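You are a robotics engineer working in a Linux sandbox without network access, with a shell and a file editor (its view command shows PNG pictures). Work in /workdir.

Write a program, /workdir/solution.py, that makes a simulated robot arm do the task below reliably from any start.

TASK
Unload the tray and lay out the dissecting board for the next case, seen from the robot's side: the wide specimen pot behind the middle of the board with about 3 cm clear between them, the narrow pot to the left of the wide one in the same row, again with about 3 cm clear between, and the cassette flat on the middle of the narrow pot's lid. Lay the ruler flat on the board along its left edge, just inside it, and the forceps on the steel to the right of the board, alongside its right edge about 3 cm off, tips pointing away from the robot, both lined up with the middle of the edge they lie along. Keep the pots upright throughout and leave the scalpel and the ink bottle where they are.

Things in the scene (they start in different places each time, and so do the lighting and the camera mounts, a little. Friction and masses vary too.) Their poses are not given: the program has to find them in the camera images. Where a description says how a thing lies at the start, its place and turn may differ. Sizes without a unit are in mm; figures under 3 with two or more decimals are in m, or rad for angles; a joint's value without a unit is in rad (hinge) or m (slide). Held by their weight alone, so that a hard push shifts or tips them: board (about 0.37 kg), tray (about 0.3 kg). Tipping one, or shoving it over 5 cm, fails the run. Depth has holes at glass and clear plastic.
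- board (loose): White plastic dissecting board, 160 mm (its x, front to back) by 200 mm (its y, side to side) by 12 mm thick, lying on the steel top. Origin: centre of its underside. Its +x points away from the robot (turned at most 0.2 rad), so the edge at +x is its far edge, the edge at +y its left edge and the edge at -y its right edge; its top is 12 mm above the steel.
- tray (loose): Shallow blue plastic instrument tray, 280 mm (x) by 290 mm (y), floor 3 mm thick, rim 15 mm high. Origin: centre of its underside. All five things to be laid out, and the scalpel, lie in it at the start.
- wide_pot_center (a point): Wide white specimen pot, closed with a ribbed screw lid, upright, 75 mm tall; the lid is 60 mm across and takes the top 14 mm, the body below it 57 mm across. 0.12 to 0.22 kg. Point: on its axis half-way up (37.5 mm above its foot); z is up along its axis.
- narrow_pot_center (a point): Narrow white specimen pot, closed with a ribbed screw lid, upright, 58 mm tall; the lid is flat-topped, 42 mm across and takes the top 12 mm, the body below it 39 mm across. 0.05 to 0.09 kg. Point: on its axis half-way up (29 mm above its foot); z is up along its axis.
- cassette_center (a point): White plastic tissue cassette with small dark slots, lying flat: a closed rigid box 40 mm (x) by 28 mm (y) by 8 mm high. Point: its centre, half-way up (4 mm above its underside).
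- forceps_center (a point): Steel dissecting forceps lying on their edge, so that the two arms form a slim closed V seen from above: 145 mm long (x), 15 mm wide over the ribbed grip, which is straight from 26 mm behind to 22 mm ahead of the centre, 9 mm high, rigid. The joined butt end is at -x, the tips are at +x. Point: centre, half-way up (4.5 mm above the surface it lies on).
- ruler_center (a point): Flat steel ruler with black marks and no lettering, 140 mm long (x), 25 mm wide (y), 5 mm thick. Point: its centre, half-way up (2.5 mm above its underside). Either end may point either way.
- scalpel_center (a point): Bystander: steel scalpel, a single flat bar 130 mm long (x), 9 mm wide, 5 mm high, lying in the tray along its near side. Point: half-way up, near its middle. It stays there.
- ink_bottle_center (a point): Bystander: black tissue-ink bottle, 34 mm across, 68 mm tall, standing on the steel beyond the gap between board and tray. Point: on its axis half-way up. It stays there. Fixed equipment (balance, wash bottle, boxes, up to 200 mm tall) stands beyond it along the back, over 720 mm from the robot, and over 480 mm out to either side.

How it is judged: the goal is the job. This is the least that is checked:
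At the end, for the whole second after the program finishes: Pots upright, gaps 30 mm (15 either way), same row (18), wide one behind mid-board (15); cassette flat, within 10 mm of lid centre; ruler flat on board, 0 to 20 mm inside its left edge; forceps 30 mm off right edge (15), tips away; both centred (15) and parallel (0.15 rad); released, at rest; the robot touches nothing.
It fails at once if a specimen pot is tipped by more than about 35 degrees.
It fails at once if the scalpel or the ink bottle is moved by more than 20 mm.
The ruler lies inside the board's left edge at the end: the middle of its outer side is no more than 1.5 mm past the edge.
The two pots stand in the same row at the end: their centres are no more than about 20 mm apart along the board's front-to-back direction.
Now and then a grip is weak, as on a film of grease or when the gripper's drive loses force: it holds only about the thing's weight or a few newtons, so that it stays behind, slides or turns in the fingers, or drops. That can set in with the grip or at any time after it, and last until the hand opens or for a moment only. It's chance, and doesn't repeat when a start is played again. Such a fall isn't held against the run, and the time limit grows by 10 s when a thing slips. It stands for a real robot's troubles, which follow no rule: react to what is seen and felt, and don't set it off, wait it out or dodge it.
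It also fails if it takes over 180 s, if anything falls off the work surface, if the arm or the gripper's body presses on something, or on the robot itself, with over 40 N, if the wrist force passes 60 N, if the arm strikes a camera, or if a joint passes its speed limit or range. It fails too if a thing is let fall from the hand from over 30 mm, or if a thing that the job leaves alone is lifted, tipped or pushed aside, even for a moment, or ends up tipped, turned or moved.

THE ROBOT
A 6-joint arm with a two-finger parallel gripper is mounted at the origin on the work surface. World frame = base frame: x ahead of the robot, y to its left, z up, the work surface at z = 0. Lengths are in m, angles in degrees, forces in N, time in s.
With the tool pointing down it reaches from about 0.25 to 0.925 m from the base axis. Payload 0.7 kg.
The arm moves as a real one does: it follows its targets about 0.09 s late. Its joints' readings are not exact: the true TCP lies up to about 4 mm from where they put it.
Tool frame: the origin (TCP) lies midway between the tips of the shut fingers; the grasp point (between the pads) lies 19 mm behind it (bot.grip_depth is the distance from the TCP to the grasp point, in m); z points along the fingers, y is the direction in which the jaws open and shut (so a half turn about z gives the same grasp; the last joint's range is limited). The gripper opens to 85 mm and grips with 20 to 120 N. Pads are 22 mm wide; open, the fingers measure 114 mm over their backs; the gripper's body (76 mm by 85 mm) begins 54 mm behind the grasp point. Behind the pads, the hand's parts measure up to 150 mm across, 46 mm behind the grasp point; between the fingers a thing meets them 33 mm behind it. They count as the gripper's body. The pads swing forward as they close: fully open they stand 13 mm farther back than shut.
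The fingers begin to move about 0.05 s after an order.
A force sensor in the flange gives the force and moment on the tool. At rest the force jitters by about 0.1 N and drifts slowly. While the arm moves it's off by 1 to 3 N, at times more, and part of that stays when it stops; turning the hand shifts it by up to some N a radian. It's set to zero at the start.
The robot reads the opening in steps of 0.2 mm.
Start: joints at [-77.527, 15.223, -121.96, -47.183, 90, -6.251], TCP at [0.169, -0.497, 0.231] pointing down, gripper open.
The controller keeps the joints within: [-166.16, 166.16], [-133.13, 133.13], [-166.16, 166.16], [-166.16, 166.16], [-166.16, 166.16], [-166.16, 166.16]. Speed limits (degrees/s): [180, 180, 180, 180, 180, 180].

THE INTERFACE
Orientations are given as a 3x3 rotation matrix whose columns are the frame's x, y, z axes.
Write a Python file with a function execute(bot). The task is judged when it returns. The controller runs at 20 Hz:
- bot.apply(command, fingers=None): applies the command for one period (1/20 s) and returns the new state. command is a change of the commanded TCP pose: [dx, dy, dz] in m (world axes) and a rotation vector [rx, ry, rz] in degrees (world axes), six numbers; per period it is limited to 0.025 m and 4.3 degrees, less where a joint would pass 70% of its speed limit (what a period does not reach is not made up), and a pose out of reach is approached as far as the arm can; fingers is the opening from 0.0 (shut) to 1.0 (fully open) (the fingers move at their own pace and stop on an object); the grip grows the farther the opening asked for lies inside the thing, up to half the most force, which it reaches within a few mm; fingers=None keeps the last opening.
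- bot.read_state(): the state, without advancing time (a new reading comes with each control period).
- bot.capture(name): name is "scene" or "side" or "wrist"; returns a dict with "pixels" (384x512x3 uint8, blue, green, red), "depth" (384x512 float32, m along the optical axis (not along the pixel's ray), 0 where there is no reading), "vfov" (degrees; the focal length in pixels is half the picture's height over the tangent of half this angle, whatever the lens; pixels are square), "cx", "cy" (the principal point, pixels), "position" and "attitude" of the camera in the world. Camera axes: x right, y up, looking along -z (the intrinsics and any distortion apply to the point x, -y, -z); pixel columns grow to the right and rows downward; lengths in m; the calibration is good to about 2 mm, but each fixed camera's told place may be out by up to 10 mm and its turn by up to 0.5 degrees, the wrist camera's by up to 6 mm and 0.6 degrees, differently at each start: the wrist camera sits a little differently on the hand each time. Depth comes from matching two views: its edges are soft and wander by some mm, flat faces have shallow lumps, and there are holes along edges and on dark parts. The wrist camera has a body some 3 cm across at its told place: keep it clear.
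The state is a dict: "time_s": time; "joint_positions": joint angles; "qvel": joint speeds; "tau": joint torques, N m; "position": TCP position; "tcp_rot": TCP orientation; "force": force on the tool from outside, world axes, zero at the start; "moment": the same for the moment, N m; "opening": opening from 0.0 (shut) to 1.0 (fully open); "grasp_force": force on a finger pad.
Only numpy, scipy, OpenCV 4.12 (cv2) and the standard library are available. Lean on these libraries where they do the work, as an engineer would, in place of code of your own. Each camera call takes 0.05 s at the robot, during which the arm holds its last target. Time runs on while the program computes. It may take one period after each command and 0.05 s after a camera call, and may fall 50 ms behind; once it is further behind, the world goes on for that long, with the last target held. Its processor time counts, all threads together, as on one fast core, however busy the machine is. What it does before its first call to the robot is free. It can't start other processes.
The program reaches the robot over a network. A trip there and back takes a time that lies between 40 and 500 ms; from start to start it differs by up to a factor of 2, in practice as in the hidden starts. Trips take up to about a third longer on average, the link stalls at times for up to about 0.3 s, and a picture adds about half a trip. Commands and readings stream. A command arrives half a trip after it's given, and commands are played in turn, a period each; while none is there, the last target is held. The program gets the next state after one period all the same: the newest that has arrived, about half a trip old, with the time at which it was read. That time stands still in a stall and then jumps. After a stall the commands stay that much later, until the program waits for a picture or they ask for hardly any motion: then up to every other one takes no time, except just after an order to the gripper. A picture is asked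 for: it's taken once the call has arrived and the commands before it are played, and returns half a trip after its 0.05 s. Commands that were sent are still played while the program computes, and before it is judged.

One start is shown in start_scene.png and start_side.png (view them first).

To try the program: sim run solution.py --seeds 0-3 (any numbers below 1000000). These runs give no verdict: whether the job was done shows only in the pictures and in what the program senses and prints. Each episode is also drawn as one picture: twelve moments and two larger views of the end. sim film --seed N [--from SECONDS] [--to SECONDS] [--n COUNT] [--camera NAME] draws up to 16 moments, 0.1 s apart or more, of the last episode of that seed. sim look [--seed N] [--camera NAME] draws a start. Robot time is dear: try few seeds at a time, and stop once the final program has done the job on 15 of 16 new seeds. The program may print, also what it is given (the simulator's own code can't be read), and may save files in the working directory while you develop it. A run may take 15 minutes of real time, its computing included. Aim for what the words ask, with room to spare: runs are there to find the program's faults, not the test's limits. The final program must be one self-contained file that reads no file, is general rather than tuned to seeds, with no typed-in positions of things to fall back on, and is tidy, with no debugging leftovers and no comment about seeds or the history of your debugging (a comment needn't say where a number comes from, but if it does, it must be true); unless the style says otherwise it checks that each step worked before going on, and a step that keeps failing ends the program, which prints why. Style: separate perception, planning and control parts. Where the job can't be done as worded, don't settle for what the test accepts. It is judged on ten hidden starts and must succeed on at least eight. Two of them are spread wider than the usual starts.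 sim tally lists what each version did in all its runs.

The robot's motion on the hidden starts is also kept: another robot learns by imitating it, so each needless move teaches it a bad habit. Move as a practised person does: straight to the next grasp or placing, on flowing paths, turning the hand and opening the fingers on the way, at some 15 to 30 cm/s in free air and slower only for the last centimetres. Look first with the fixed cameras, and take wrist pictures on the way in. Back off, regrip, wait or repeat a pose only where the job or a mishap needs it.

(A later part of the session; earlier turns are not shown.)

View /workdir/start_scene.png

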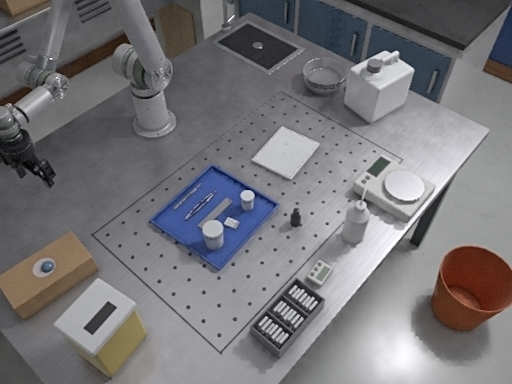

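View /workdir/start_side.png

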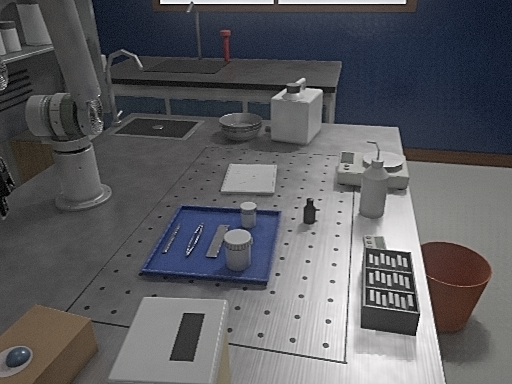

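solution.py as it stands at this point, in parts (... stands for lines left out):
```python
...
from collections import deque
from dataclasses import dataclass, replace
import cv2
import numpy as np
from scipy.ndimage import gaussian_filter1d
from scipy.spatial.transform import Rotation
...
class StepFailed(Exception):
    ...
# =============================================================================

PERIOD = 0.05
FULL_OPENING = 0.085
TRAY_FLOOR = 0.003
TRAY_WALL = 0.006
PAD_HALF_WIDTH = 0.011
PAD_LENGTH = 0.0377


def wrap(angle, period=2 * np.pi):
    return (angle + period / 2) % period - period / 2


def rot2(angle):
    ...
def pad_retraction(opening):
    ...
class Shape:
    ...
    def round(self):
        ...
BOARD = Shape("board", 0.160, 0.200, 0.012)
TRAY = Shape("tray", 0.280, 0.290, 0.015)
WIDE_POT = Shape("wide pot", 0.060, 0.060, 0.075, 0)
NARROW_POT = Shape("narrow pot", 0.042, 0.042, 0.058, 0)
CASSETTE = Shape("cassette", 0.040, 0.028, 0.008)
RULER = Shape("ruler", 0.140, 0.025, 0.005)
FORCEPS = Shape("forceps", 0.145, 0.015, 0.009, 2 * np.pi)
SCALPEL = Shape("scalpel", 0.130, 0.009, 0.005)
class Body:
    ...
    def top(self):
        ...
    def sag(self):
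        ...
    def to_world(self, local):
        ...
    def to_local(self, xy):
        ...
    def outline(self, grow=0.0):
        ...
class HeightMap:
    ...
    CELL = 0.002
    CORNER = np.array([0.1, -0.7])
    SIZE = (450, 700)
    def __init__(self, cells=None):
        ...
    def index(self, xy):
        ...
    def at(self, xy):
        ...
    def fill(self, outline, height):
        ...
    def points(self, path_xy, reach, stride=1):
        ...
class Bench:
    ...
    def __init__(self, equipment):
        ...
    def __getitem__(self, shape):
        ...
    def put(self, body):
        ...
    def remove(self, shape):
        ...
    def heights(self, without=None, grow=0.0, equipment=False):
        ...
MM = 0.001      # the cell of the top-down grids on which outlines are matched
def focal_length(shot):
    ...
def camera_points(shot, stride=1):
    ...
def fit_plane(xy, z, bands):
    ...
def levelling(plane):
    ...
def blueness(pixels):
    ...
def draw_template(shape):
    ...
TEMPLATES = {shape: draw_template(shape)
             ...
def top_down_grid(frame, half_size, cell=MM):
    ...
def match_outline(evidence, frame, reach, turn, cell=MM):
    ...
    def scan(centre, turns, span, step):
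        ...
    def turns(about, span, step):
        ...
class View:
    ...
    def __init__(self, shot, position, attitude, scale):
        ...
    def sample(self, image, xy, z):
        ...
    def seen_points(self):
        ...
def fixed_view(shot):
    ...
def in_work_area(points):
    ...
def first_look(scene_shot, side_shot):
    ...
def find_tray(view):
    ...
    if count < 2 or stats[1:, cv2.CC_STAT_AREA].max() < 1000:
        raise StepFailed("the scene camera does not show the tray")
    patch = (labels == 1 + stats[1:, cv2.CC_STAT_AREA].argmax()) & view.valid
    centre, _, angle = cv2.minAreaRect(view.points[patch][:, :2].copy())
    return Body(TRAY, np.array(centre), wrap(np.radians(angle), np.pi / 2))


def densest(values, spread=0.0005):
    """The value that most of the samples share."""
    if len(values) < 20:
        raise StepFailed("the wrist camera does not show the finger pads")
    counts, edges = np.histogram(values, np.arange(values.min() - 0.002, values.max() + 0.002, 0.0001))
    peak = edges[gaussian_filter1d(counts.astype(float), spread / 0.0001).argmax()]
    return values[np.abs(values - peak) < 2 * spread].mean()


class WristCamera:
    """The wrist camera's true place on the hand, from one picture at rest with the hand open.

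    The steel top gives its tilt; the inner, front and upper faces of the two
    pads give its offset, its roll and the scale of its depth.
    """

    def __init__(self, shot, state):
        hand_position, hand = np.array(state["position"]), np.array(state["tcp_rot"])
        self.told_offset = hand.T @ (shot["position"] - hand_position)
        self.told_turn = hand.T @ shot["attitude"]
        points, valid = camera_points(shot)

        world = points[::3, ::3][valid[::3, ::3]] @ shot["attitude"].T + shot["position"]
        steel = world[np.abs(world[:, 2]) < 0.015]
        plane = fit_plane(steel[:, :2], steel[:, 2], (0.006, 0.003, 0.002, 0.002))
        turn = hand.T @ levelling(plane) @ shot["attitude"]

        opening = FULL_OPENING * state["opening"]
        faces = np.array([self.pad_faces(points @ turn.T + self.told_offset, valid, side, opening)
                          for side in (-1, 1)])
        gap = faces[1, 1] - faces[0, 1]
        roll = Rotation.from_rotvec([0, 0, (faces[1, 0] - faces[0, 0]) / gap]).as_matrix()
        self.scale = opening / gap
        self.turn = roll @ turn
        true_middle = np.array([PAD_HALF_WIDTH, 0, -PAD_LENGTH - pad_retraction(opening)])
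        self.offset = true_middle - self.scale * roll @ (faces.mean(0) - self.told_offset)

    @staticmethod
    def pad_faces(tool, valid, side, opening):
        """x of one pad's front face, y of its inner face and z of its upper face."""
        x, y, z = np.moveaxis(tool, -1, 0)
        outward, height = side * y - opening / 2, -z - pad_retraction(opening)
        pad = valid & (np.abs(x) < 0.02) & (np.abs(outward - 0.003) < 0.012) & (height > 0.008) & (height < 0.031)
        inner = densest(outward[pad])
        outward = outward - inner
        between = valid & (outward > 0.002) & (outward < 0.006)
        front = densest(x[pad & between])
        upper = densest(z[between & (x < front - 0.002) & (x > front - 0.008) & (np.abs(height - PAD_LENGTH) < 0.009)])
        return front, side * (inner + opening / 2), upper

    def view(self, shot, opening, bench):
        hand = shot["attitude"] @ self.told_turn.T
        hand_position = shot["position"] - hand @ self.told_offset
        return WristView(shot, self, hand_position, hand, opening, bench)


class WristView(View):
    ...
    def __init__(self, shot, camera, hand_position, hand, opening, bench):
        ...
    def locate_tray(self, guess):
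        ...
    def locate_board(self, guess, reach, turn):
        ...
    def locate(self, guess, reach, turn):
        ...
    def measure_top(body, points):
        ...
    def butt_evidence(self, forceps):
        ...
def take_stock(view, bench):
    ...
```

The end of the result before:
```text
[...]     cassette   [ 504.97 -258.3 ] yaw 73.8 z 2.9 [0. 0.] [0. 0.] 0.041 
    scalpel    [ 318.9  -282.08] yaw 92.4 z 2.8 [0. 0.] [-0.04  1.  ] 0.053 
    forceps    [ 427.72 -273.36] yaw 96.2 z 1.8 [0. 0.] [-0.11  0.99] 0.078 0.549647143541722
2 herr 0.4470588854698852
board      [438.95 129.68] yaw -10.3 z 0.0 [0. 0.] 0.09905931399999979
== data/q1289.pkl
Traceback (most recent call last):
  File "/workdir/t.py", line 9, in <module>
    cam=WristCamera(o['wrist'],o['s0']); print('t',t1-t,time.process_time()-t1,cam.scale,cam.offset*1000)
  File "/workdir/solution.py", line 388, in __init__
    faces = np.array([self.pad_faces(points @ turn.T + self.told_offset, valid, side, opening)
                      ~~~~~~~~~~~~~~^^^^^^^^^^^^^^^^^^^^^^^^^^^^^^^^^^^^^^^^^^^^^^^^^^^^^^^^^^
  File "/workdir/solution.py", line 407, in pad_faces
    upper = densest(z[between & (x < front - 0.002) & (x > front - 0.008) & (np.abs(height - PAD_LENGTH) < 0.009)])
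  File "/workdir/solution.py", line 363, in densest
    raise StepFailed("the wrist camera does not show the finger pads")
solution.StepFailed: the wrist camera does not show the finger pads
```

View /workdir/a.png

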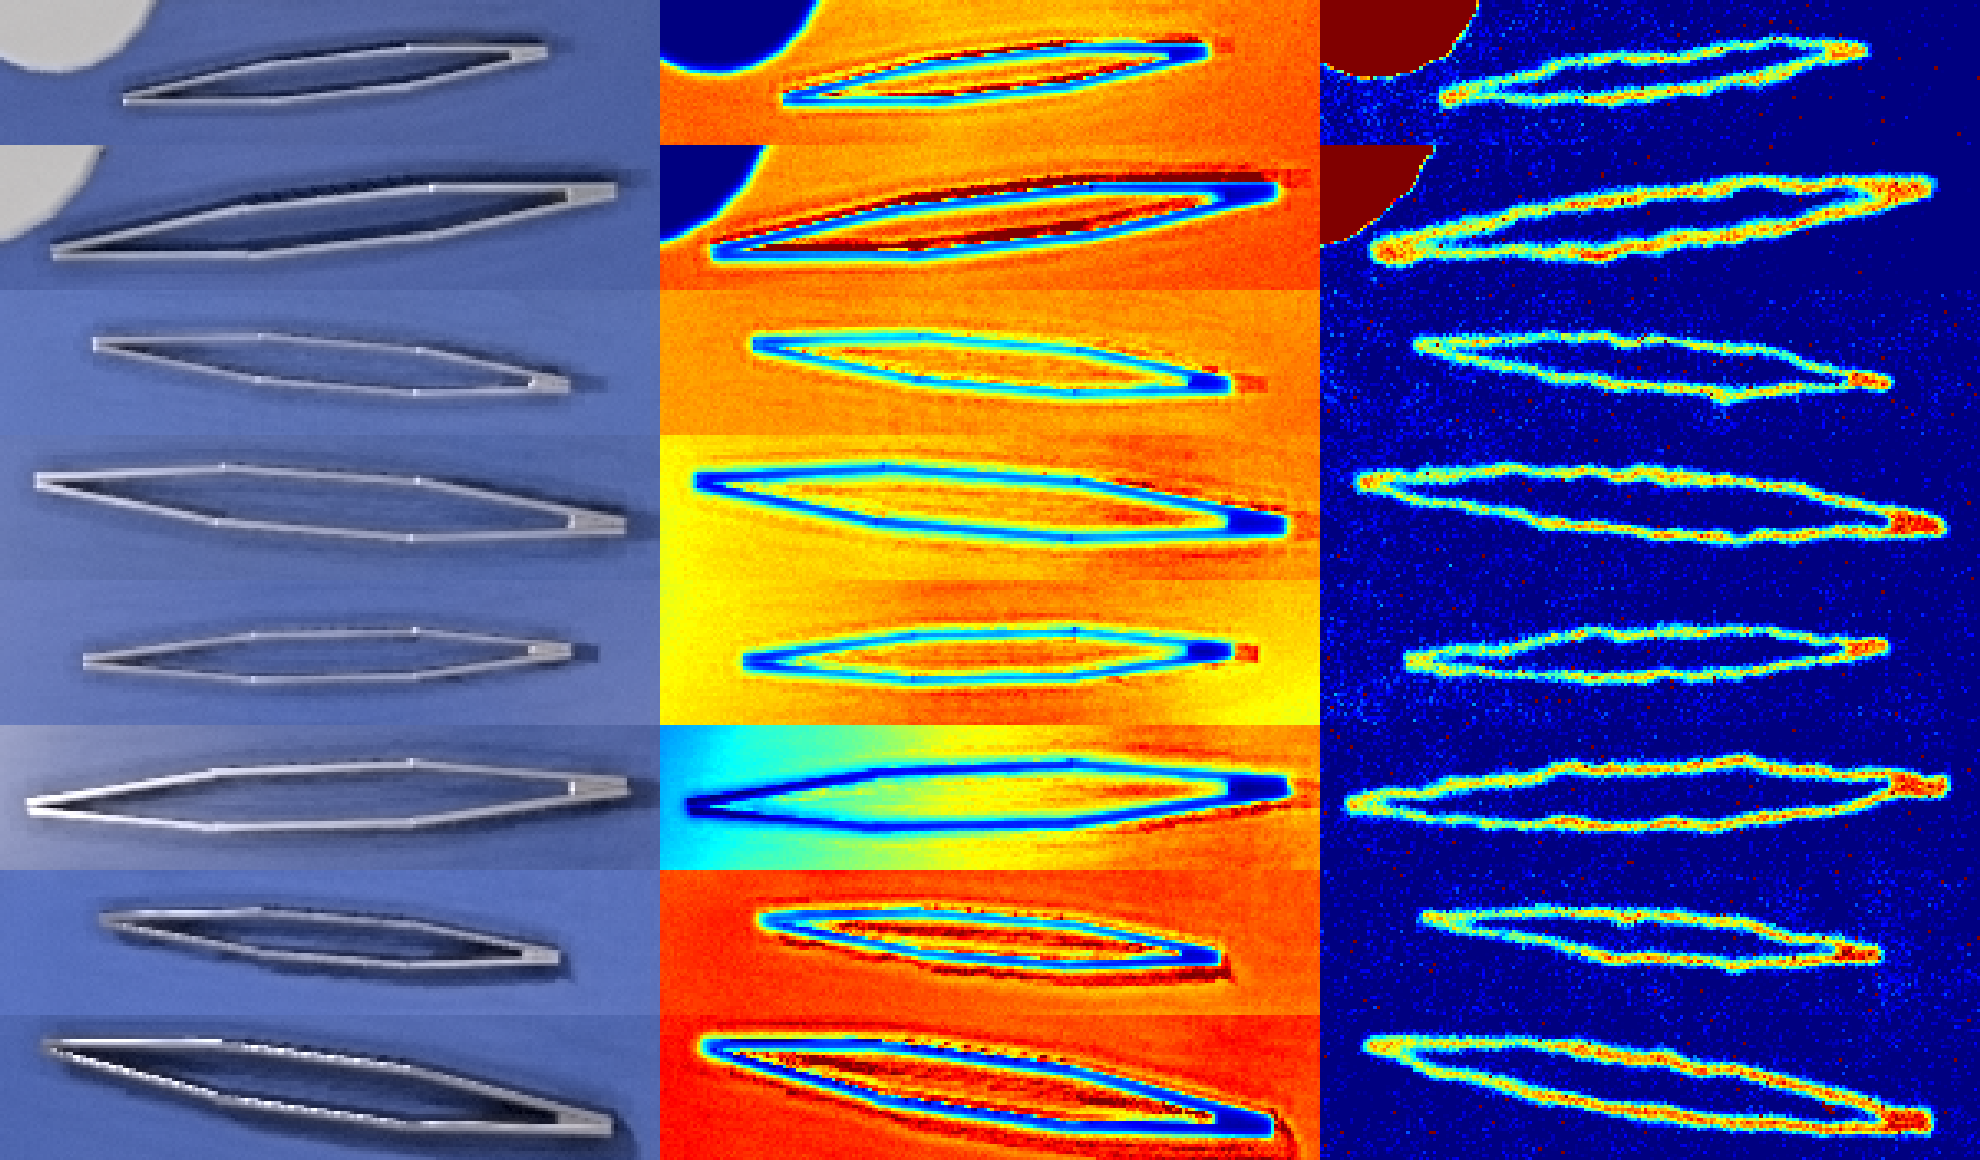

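```bash
cd /workdir; cat > v.py <<'E'
import pickle,glob,numpy as np,cv2
from solution import *
rows=[]
for fn in sorted(glob.glob('data/[pq]*.pkl')):
    o=pickle.load(open(fn,'rb')); c=o['wrist']; s=o['s0']
    P,valid=camera_points(c); T=((P@c['attitude'].T+c['position']-s['position'])@s['tcp_rot']*1000)
    ims=[]
    for a,lo,hi in[(0,-15,25),(2,-85,-40)]:
        im=cv2.applyColorMap(np.clip((T[...,a]-lo)/(hi-lo)*255,0,255).astype('u1'),cv2.COLORMAP_TURBO); im[~valid|(T[...,2]>0)]=0; ims.append(im[230:])
    rows.append(cv2.resize(np.hstack([cv2.convertScaleAbs(c['pixels'][230:],alpha=2)]+ims),None,fx=1.3,fy=2))
cv2.imwrite('a.png',np.vstack(rows))
E
python3 v.py
```

View /workdir/a.png

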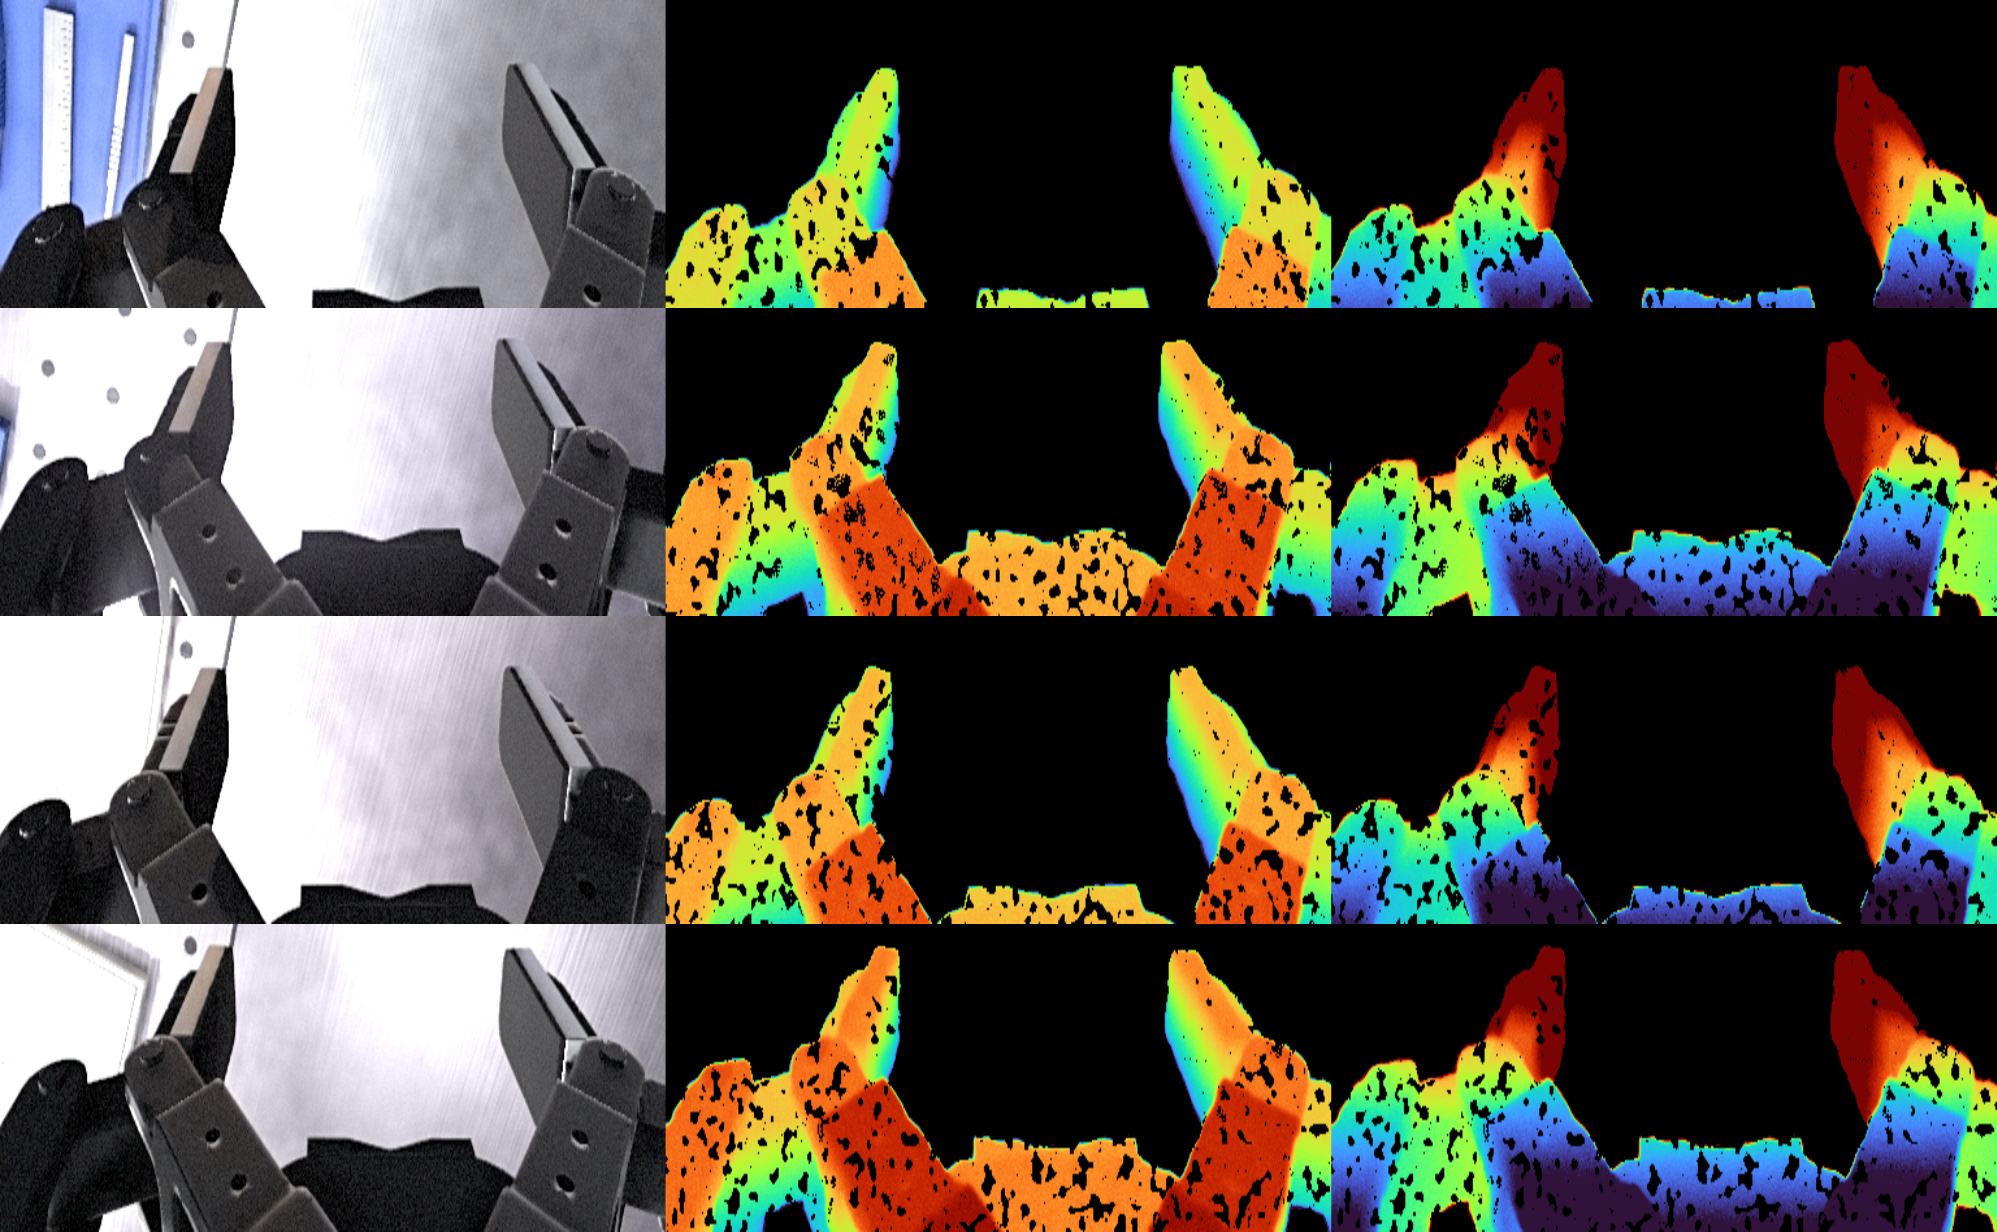

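```bash
cd /workdir; cat > v.py <<'E'
import pickle,glob,numpy as np,cv2
from solution import *
rows=[]
for fn in sorted(glob.glob('data/[pq]*.pkl')):
    o=pickle.load(open(fn,'rb')); c=o['wrist']; s=o['s0']
    P,valid=camera_points(c); T=((P@c['attitude'].T+c['position']-s['position'])@s['tcp_rot']*1000)
    T=T-{'p0':(-2.9,1.6,-3),'q1289':(1.6,-.3,2.9),'q2822':(.8,-.2,-4.1),'q2886':(4,1,1.9)}[fn[5:-4]]
    B=cv2.blur(T,(3,3)); N=np.cross(np.gradient(B,axis=0),np.gradient(B,axis=1)); N/=np.linalg.norm(N,axis=2,keepdims=True)+1e-9; N=abs(N)
    ok=cv2.erode(valid.astype('u1'),np.ones((5,5)))>0
    m=valid&(T[...,2]<-10)&(T[...,2]>-90)&(abs(T[...,1])<80)
    im=np.zeros((400,1920,3),'u1')
    for mm,col in[(m,(90,90,90)),(m&ok&(N[...,2]>.75),(0,255,255))]:
        Q=T[mm]
        im[((Q[:,2]+90)*5).astype(int).clip(0,399),((Q[:,1]+80)*6).astype(int)]=col
        Q=Q[Q[:,2]>-70]
        im[((Q[:,0]+30)*6).astype(int).clip(0,399),((Q[:,1]+80)*6).astype(int)+960]=col
    for z in range(-90,-10,10): cv2.putText(im,str(z),(470,(z+90)*5+4),0,.4,(255,255,255))
    for y in range(-70,80,10): cv2.putText(im,str(y),((y+80)*6-6,395),0,.4,(255,255,255))
    for x in range(-20,30,10): cv2.putText(im,str(x),(1430,(x+30)*6+4),0,.4,(255,255,255))
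    rows.append(im)
cv2.imwrite('a.png',np.vstack(rows))
E
python3 v.py
```

View /workdir/a.png

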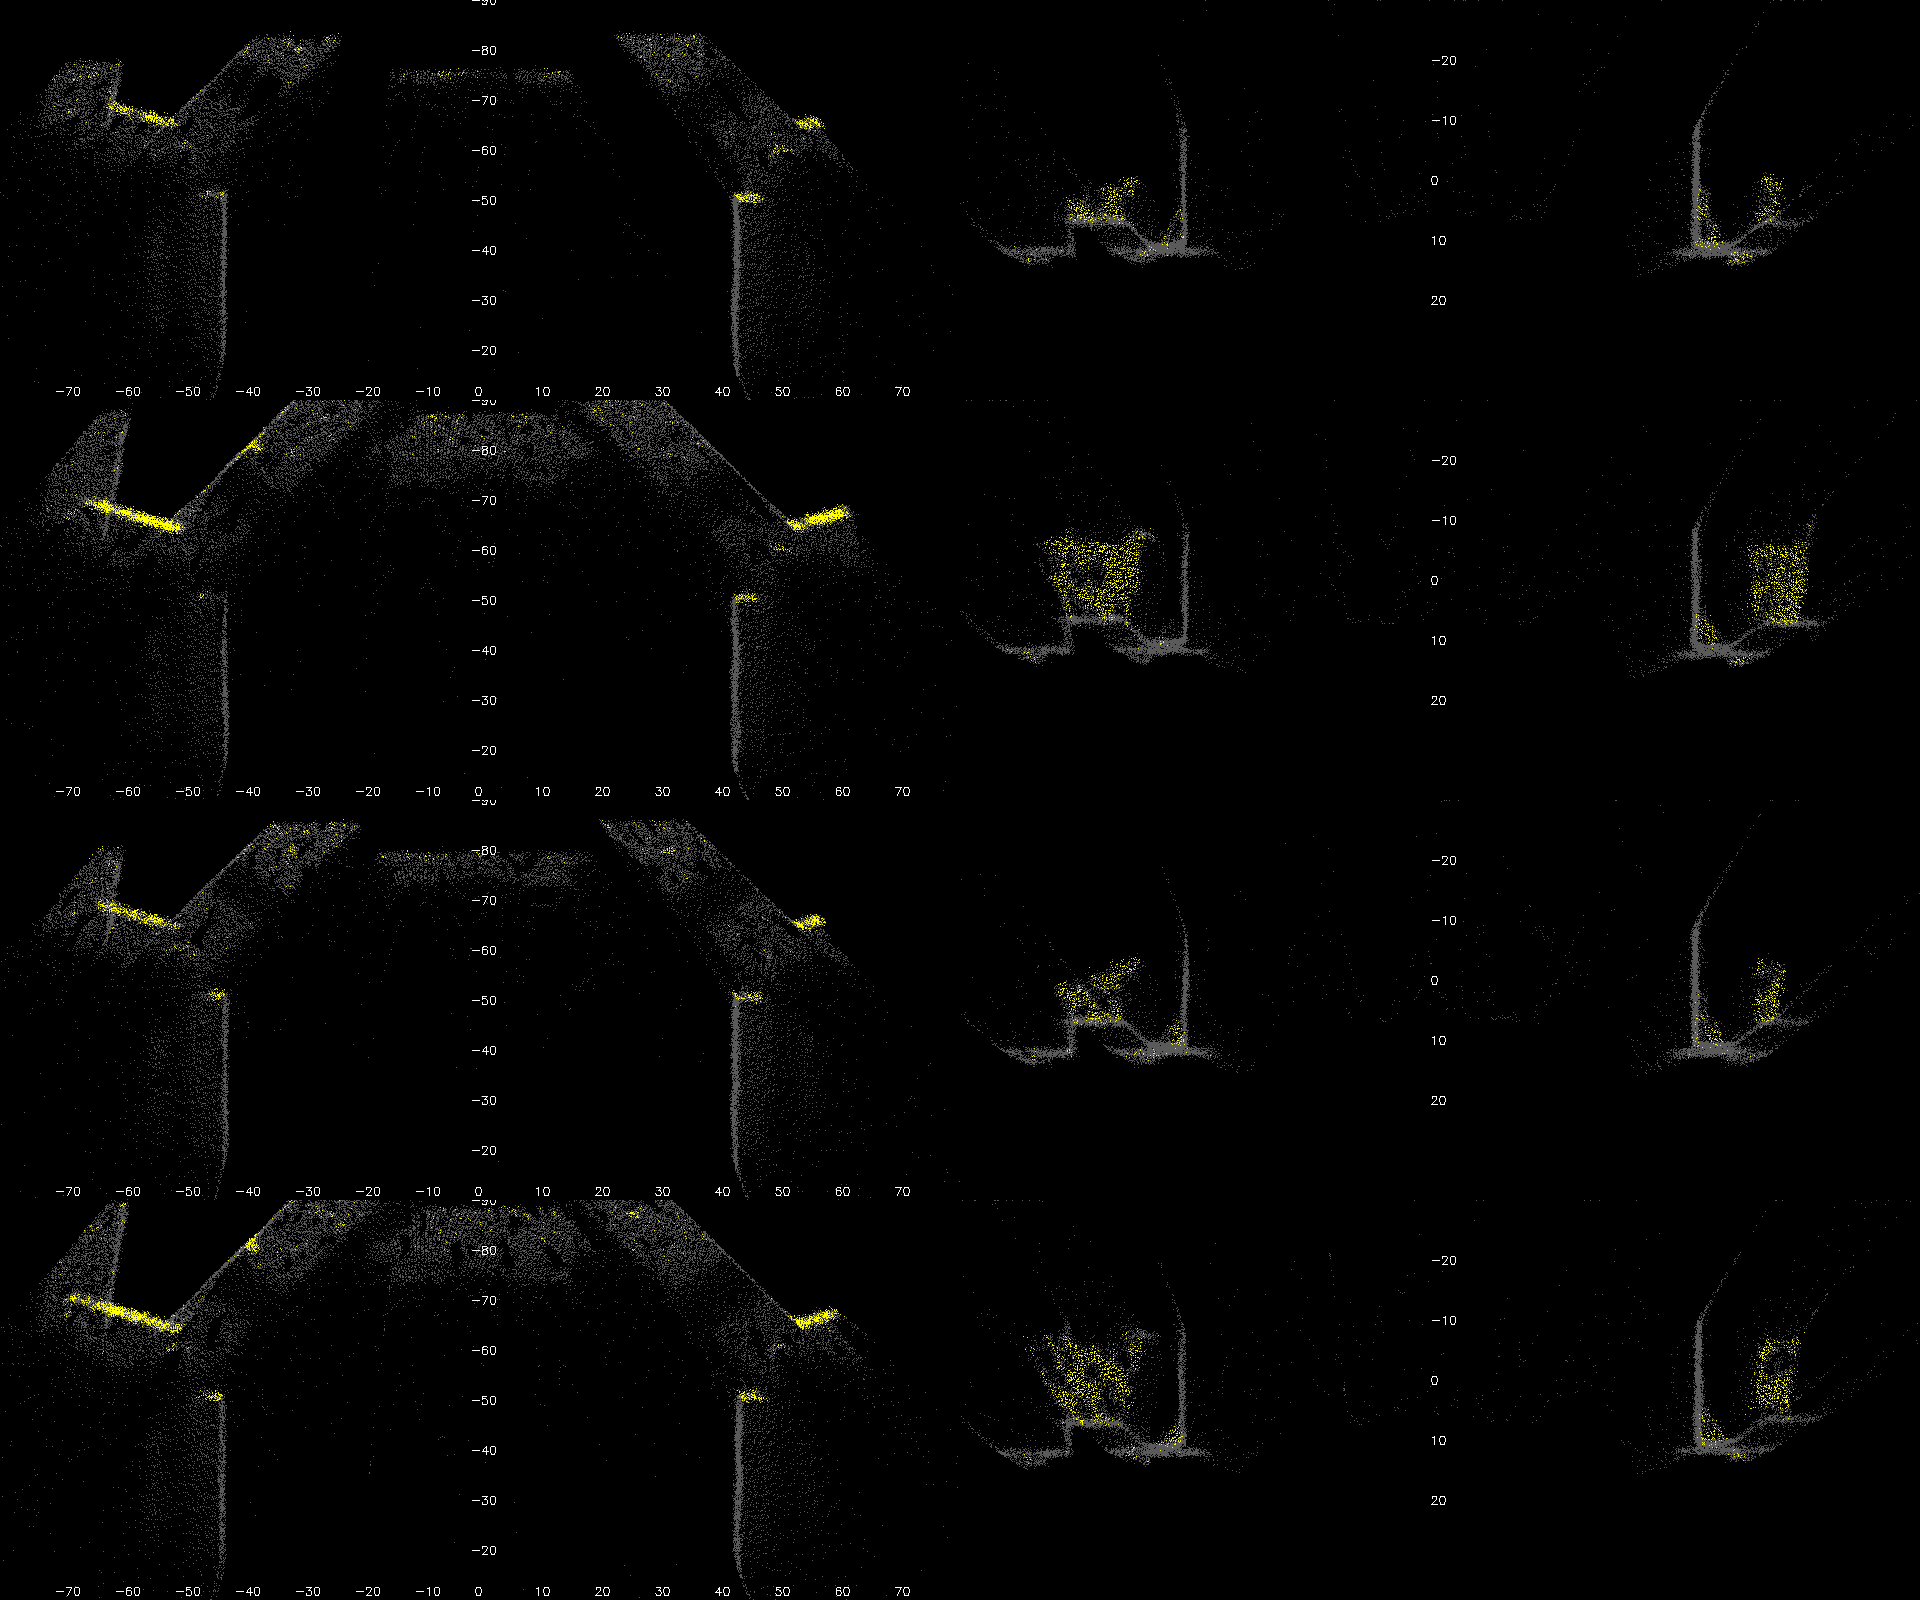

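```bash
cd /workdir; python3 - <<'E'
s=open('solution.py').read()
a=s.index('def densest'); b=s.index('    def view(self, shot, opening, bench)')
s=s[:a]+'''def densest(values, spread=0.0005):
    """The value that most of the samples share."""
    if len(values) < 20:
        raise StepFailed("the wrist camera does not show the fingers")
    counts, edges = np.histogram(values, np.arange(values.min() - 0.002, values.max() + 0.002, 0.0001))
    peak = edges[gaussian_filter1d(counts.astype(float), spread / 0.0001).argmax()]
    return values[np.abs(values - peak) < 2 * spread].mean()


class WristCamera:
    """The wrist camera's true place on the hand, from one picture at rest with the hand open.

    The steel top gives its tilt; three flat faces of each finger give its
    offset, its roll and the scale of its depth.
    """
    SHOULDER_HEIGHT = 0.0617    # behind the TCP, of the plane of a finger's sloping shoulder at the pad's face
    SHOULDER_SLOPE = 0.33

    def __init__(self, shot, state):
        hand_position, hand = np.array(state["position"]), np.array(state["tcp_rot"])
        self.told_offset = hand.T @ (shot["position"] - hand_position)
        self.told_turn = hand.T @ shot["attitude"]
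        points, valid = camera_points(shot)

        world = points[::3, ::3][valid[::3, ::3]] @ shot["attitude"].T + shot["position"]
        steel = world[np.abs(world[:, 2]) < 0.015]
        plane = fit_plane(steel[:, :2], steel[:, 2], (0.006, 0.003, 0.002, 0.002))
        turn = hand.T @ levelling(plane) @ shot["attitude"]

        tool = points[valid & (shot["depth"] < 0.2)] @ turn.T + self.told_offset
        fronts, inners, shoulders = zip(*(self.finger_faces(tool, side) for side in (-1, 1)))
        gap = inners[1] - inners[0]
        roll = Rotation.from_rotvec([0, 0, (fronts[1] - fronts[0]) / gap]).as_matrix()
        self.scale = FULL_OPENING * state["opening"] / gap
        self.turn = roll @ turn
        seen = np.array([np.mean(fronts), np.mean(inners), densest(np.concatenate(shoulders))])
        self.offset = [PAD_HALF_WIDTH, 0, -self.SHOULDER_HEIGHT] - self.scale * roll @ (seen - self.told_offset)

    def finger_faces(self, tool, side):
        """x of one pad's front face, y of its inner face, and z samples of the shoulder's plane."""
        x, y, z = tool.T
        pad = (np.abs(x) < 0.02) & (np.abs(side * y - FULL_OPENING / 2 - 0.003) < 0.012) & (np.abs(z + 0.033) < 0.012)
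        inner = densest(y[pad])
        outward = side * (y - inner)
        front = densest(x[pad & (outward > 0.002) & (outward < 0.006)])
        shoulder_z = z + self.SHOULDER_SLOPE * outward
        shoulder = (outward > 0.010) & (outward < 0.019) & (x < front - 0.0055) & (x > front - 0.017)
        return front, inner, shoulder_z[shoulder & (np.abs(shoulder_z + self.SHOULDER_HEIGHT) < 0.01)]

'''+s[b:]
s=s.replace("PAD_LENGTH = 0.0377\n","")
open('solution.py','w').write(s)
E
OMP_NUM_THREADS=1 OPENBLAS_NUM_THREADS=1 python3 t.py;  OMP_NUM_THREADS=1 OPENBLAS_NUM_THREADS=1 python3 -m cProfile -s tottime t.py | grep -A22 tottime
```

View /workdir/a.png

```text
== data/p0.pkl
t 0.16714781 0.017099081999999877 0.9942872730073113 [  74.09  -11.58 -140.39]
tray       [ 423.75 -274.58] yaw 3.8 z 0.0 [0. 0.] 
 board      [438.76 122.64] yaw -12.0 z 0.0 [0. 0.]
t 0.026892693999999828 0.5831177670000001 0.6812538826107746
  tray       [ 435.85 -275.41] yaw 4.4 z 0.0 [0. 0.]
  board      [438.76 122.64] yaw -12.0 z 0.0 [0. 0.]
  wide pot   [ 475.73 -181.07] yaw 94.4 z 2.5 [0. 0.]
  narrow pot [ 502.49 -346.51] yaw 94.4 z 2.7 [0. 0.]
  ruler      [ 372.05 -275.71] yaw 98.1 z 3.1 [0. 0.]
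  cassette   [ 505.44 -258.17] yaw 73.8 z 2.7 [0. 0.]
  scalpel    [ 319.13 -283.07] yaw 92.4 z 2.7 [0. 0.]
  forceps    [ 427.67 -274.37] yaw 96.2 z 0.8 [0. 0.]
butt 0.5010331578896521
1 herr 0.5150143199735832
    wide pot   [ 475.65 -180.08] yaw 94.4 z 2.5 [0. 0.] [-0.08  1.  ] 0.017 
    narrow pot [ 501.34 -344.59] yaw 94.4 z 2.6 [0. 0.] [-1.15  1.92] 0.013 
    ruler      [ 371.91 -274.72] yaw 98.1 z 3.0 [0. 0.] [-0.14  0.99] 0.095 
    cassette   [ 504.46 -257.95] yaw 77.2 z 2.9 [0. 0.] [-0.98  0.22] 0.046 
    scalpel    [ 319.09 -282.07] yaw 92.4 z 2.8 [0. 0.] [-0.04  1.  ] 0.090 
    forceps    [ 427.56 -273.37] yaw 96.2 z 1.8 [0. 0.] [-0.11  0.99] 0.103 0.5240325610264062
2 herr 0.6712917084182555
board      [438.95 129.72] yaw -10.3 z 0.0 [0. 0.] 0.09503892800000013
== data/q1289.pkl
t 0.1628295099999999 0.015307653000000254 0.9991581115226272 [  70.03   -8.45 -146.95]
tray       [ 554.42 -121.04] yaw -5.1 z 0.0 [0. 0.] 
 board      [566.18 177.44] yaw -12.0 z 0.0 [0. 0.]
t 0.025582005999999602 0.592770792 0.10248406065148788
  tray       [ 565.2  -124.01] yaw -5.1 z 0.0 [0. 0.]
  board      [566.18 177.44] yaw -12.0 z 0.0 [0. 0.]
  wide pot   [ 628.59 -189.91] yaw 84.9 z 2.6 [0. 0.]
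  narrow pot [ 638.69 -110.49] yaw 84.9 z 2.7 [0. 0.]
  ruler      [ 511.07 -113.81] yaw 82.4 z 3.0 [0. 0.]
  cassette   [654.92 -38.42] yaw 45.4 z 3.1 [0. 0.]
  scalpel    [ 454.77 -111.21] yaw 88.2 z 2.8 [0. 0.]
  forceps    [ 571.71 -118.57] yaw 84.9 z 0.4 [0. 0.]
butt 0.5256319930041127
1 herr -0.016918964464834284
    wide pot   [ 628.59 -189.91] yaw 84.9 z 2.6 [0. 0.] [0. 0.] 0.019 
    narrow pot [ 638.51 -112.48] yaw 84.9 z 2.8 [0. 0.] [-0.18 -1.99] 0.015 
    ruler      [ 510.94 -114.8 ] yaw 82.4 z 3.0 [0. 0.] [-0.13 -0.99] 0.093 
    None  0.023 
    scalpel    [ 453.69 -113.17] yaw 87.5 z 3.0 [0. 0.] [-1.08 -1.96] 0.085 
    forceps    [ 571.71 -118.57] yaw 84.9 z 1.1 [0. 0.] [0. 0.] 0.102 0.6206214708624047
2 herr -0.0030275834198157147
    wide pot   [ 629.85 -187.01] yaw 84.9 z 2.6 [0. 0.] [1.26 2.9 ] 0.022 
    narrow pot [ 638.87 -108.5 ] yaw 84.9 z 2.8 [0. 0.] [0.18 1.99] 0.014 
    ruler      [ 511.07 -113.81] yaw 82.4 z 3.0 [0. 0.] [0. 0.] 0.089 
    cassette   [654.01 -39.16] yaw 41.9 z 3.0 [0. 0.] [-0.92 -0.74] 0.045 
    scalpel    [ 453.87 -108.18] yaw 88.2 z 2.8 [0. 0.] [-0.91  3.03] 0.082 
    forceps    [ 571.8  -117.57] yaw 84.9 z 1.0 [0. 0.] [0.09 1.  ] 0.102 0.7163150710271505
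3 herr 0.11442540289404246
board      [570.81 186.82] yaw -9.2 z 0.0 [0. 0.] 0.09242747600000012
== data/q2822.pkl
t 0.13867966399999965 0.013028360999999933 0.9991620577149279 [  70.64   -9.37 -139.92]
tray       [377.44 292.46] yaw -5.4 z 0.0 [0. 0.] 
 board      [ 367.97 -290.94] yaw 1.7 z 0.0 [0. 0.]
t 0.023172401000000065 0.5802376149999997 0.014216322678128812
  tray       [375.82 285.62] yaw -4.8 z 0.0 [0. 0.]
  board      [ 367.97 -290.94] yaw 1.7 z 0.0 [0. 0.]
  wide pot   [449.83 211.14] yaw 85.2 z 2.7 [0. 0.]
  narrow pot [465.18 369.41] yaw 85.2 z 2.8 [0. 0.]
  ruler      [322.43 294.08] yaw 76.6 z 3.0 [0. 0.]
  cassette   [449.77 282.19] yaw -4.2 z 3.0 [0. 0.]
  scalpel    [268.29 295.68] yaw 85.2 z 2.8 [0. 0.]
  forceps    [382.74 287.88] yaw 91.7 z 0.3 [0. 0.]
butt 0.45876764736281683
1 herr 0.19249965687564086
    wide pot   [449.74 210.14] yaw 85.2 z 2.6 [0. 0.] [-0.08 -1.  ] 0.019 
    None  0.007 
    ruler      [322.43 294.08] yaw 76.6 z 3.0 [0. 0.] [0. 0.] 0.098 
    cassette   [448.77 282.26] yaw -4.2 z 3.1 [0. 0.] [-1.    0.07] 0.048 
    scalpel    [267.29 295.76] yaw 85.8 z 2.9 [0. 0.] [-1.    0.07] 0.091 
    forceps    [382.77 286.88] yaw 91.7 z 1.3 [0. 0.] [ 0.03 -1.  ] 0.087 0.6928603120407056
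2 herr 0.20221766858521986
    wide pot   [449.99 213.13] yaw 85.2 z 2.7 [0. 0.] [0.17 1.99] 0.018 
    None  0.007 
    ruler      [322.66 295.05] yaw 76.6 z 3.1 [0. 0.] [0.23 0.97] 0.087 
    cassette   [449.84 283.19] yaw -4.2 z 3.0 [0. 0.] [0.07 1.  ] 0.043 
    scalpel    [267.46 297.76] yaw 85.2 z 2.8 [0. 0.] [-0.83  2.08] 0.075 
    forceps    [382.74 287.88] yaw 91.7 z 1.5 [0. 0.] [0. 0.] 0.082 0.8347586477488796
3 herr 0.003773773424674852
board      [ 363.81 -286.06] yaw 2.3 z 0.0 [0. 0.] 0.08510709199999944
== data/q2886.pkl
t 0.19186081199999983 0.017165144000000687 0.9870097100656383 [  67.23  -10.22 -144.46]
tray       [369.28 305.8 ] yaw -6.4 z 0.0 [0. 0.] 
 board      [ 386.82 -249.15] yaw -4.6 z 0.0 [0. 0.]
t 0.026336432999999992 0.620498896 0.9404455747714002
  tray       [361.72 301.61] yaw -6.9 z 0.0 [0. 0.]
  board      [ 386.82 -249.15] yaw -4.6 z 0.0 [0. 0.]
  narrow pot [433.71 206.2 ] yaw 83.1 z 2.6 [0. 0.]
  ruler      [363.99 308.53] yaw 89.2 z 3.0 [0. 0.]
  cassette   [436.04 295.43] yaw 93.4 z 3.0 [0. 0.]
  scalpel    [251.02 319.12] yaw 83.1 z 2.8 [0. 0.]
  forceps    [311.12 308.66] yaw 85.4 z 0.9 [0. 0.]
butt 0.4527354803268393
1 herr 0.7821164054563137
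    narrow pot [433.59 205.21] yaw 83.1 z 2.5 [0. 0.] [-0.12 -0.99] 0.016 
    ruler      [362.99 308.54] yaw 89.2 z 3.0 [0. 0.] [-1.    0.01] 0.095 
    cassette   [435.1  294.37] yaw 93.4 z 3.1 [0. 0.] [-0.94 -1.06] 0.046 
    scalpel    [251.02 319.12] yaw 82.4 z 2.6 [0. 0.] [0. 0.] 0.085 
    forceps    [310.2  309.74] yaw 85.4 z 1.7 [0. 0.] [-0.92  1.08] 0.094 0.5885262528379056
2 herr 0.7856804470203035
    narrow pot [433.83 207.19] yaw 83.1 z 2.5 [0. 0.] [0.12 0.99] 0.015 
    ruler      [363.99 308.53] yaw 89.2 z 3.1 [0. 0.] [0. 0.] 0.100 
    cassette   [436.04 295.43] yaw 93.4 z 3.1 [0. 0.] [0. 0.] 0.047 
    scalpel    [251.14 320.11] yaw 83.1 z 2.7 [0. 0.] [0.12 0.99] 0.087 
    forceps    [311.2  309.66] yaw 85.4 z 1.7 [0. 0.] [0.08 1.  ] 0.078 0.0
3 herr 0.8498088278901395
board      [ 390.93 -235.43] yaw -4.6 z 0.0 [0. 0.] 0.09710606700000035
   ncalls  tottime  percall  cumtime  percall filename:lineno(function)
     2048    4.093    0.002    4.093    0.002 {matchTemplate}
     2048    0.369    0.000    0.369    0.000 {warpAffine}
        8    0.170    0.021    0.201    0.025 solution.py:206(draw_template)
       23    0.165    0.007    0.280    0.012 solution.py:281(__init__)
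      274    0.153    0.001    4.833    0.018 solution.py:246(scan)
       15    0.134    0.009    0.367    0.024 solution.py:417(__init__)
      186    0.103    0.001    0.208    0.001 solution.py:286(sample)
     2333    0.086    0.000    0.112    0.000 _index_tricks_impl.py:344(__getitem__)
      186    0.084    0.000    0.084    0.000 {remap}
        4    0.068    0.017    0.704    0.176 solution.py:312(first_look)
      456    0.065    0.000    0.082    0.000 _linalg.py:2442(lstsq)
      380    0.065    0.000    0.065    0.000 {built-in method marshal.loads}
      914    0.064    0.000    0.073    0.000 solution.py:92(to_world)
       35    0.062    0.002    0.121    0.003 solution.py:176(camera_points)
    67/64    0.061    0.001    0.067    0.001 {built-in method _imp.create_dynamic}
      193    0.055    0.000    0.058    0.000 _shape_base_impl.py:676(dstack)
        4    0.049    0.012    0.049    0.012 {applyColorMap}
       23    0.045    0.002    0.045    0.002 solution.py:294(seen_points)
      148    0.045    0.000    0.177    0.001 solution.py:185(fit_plane)
     5958    0.044    0.000    0.044    0.000 {method 'reduce' of 'numpy.ufunc' objects}
       64    0.043    0.001    4.319    0.067 solution.py:457(locate)
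      191    0.043    0.000    0.046    0.000 numeric.py:1779(indices)
```

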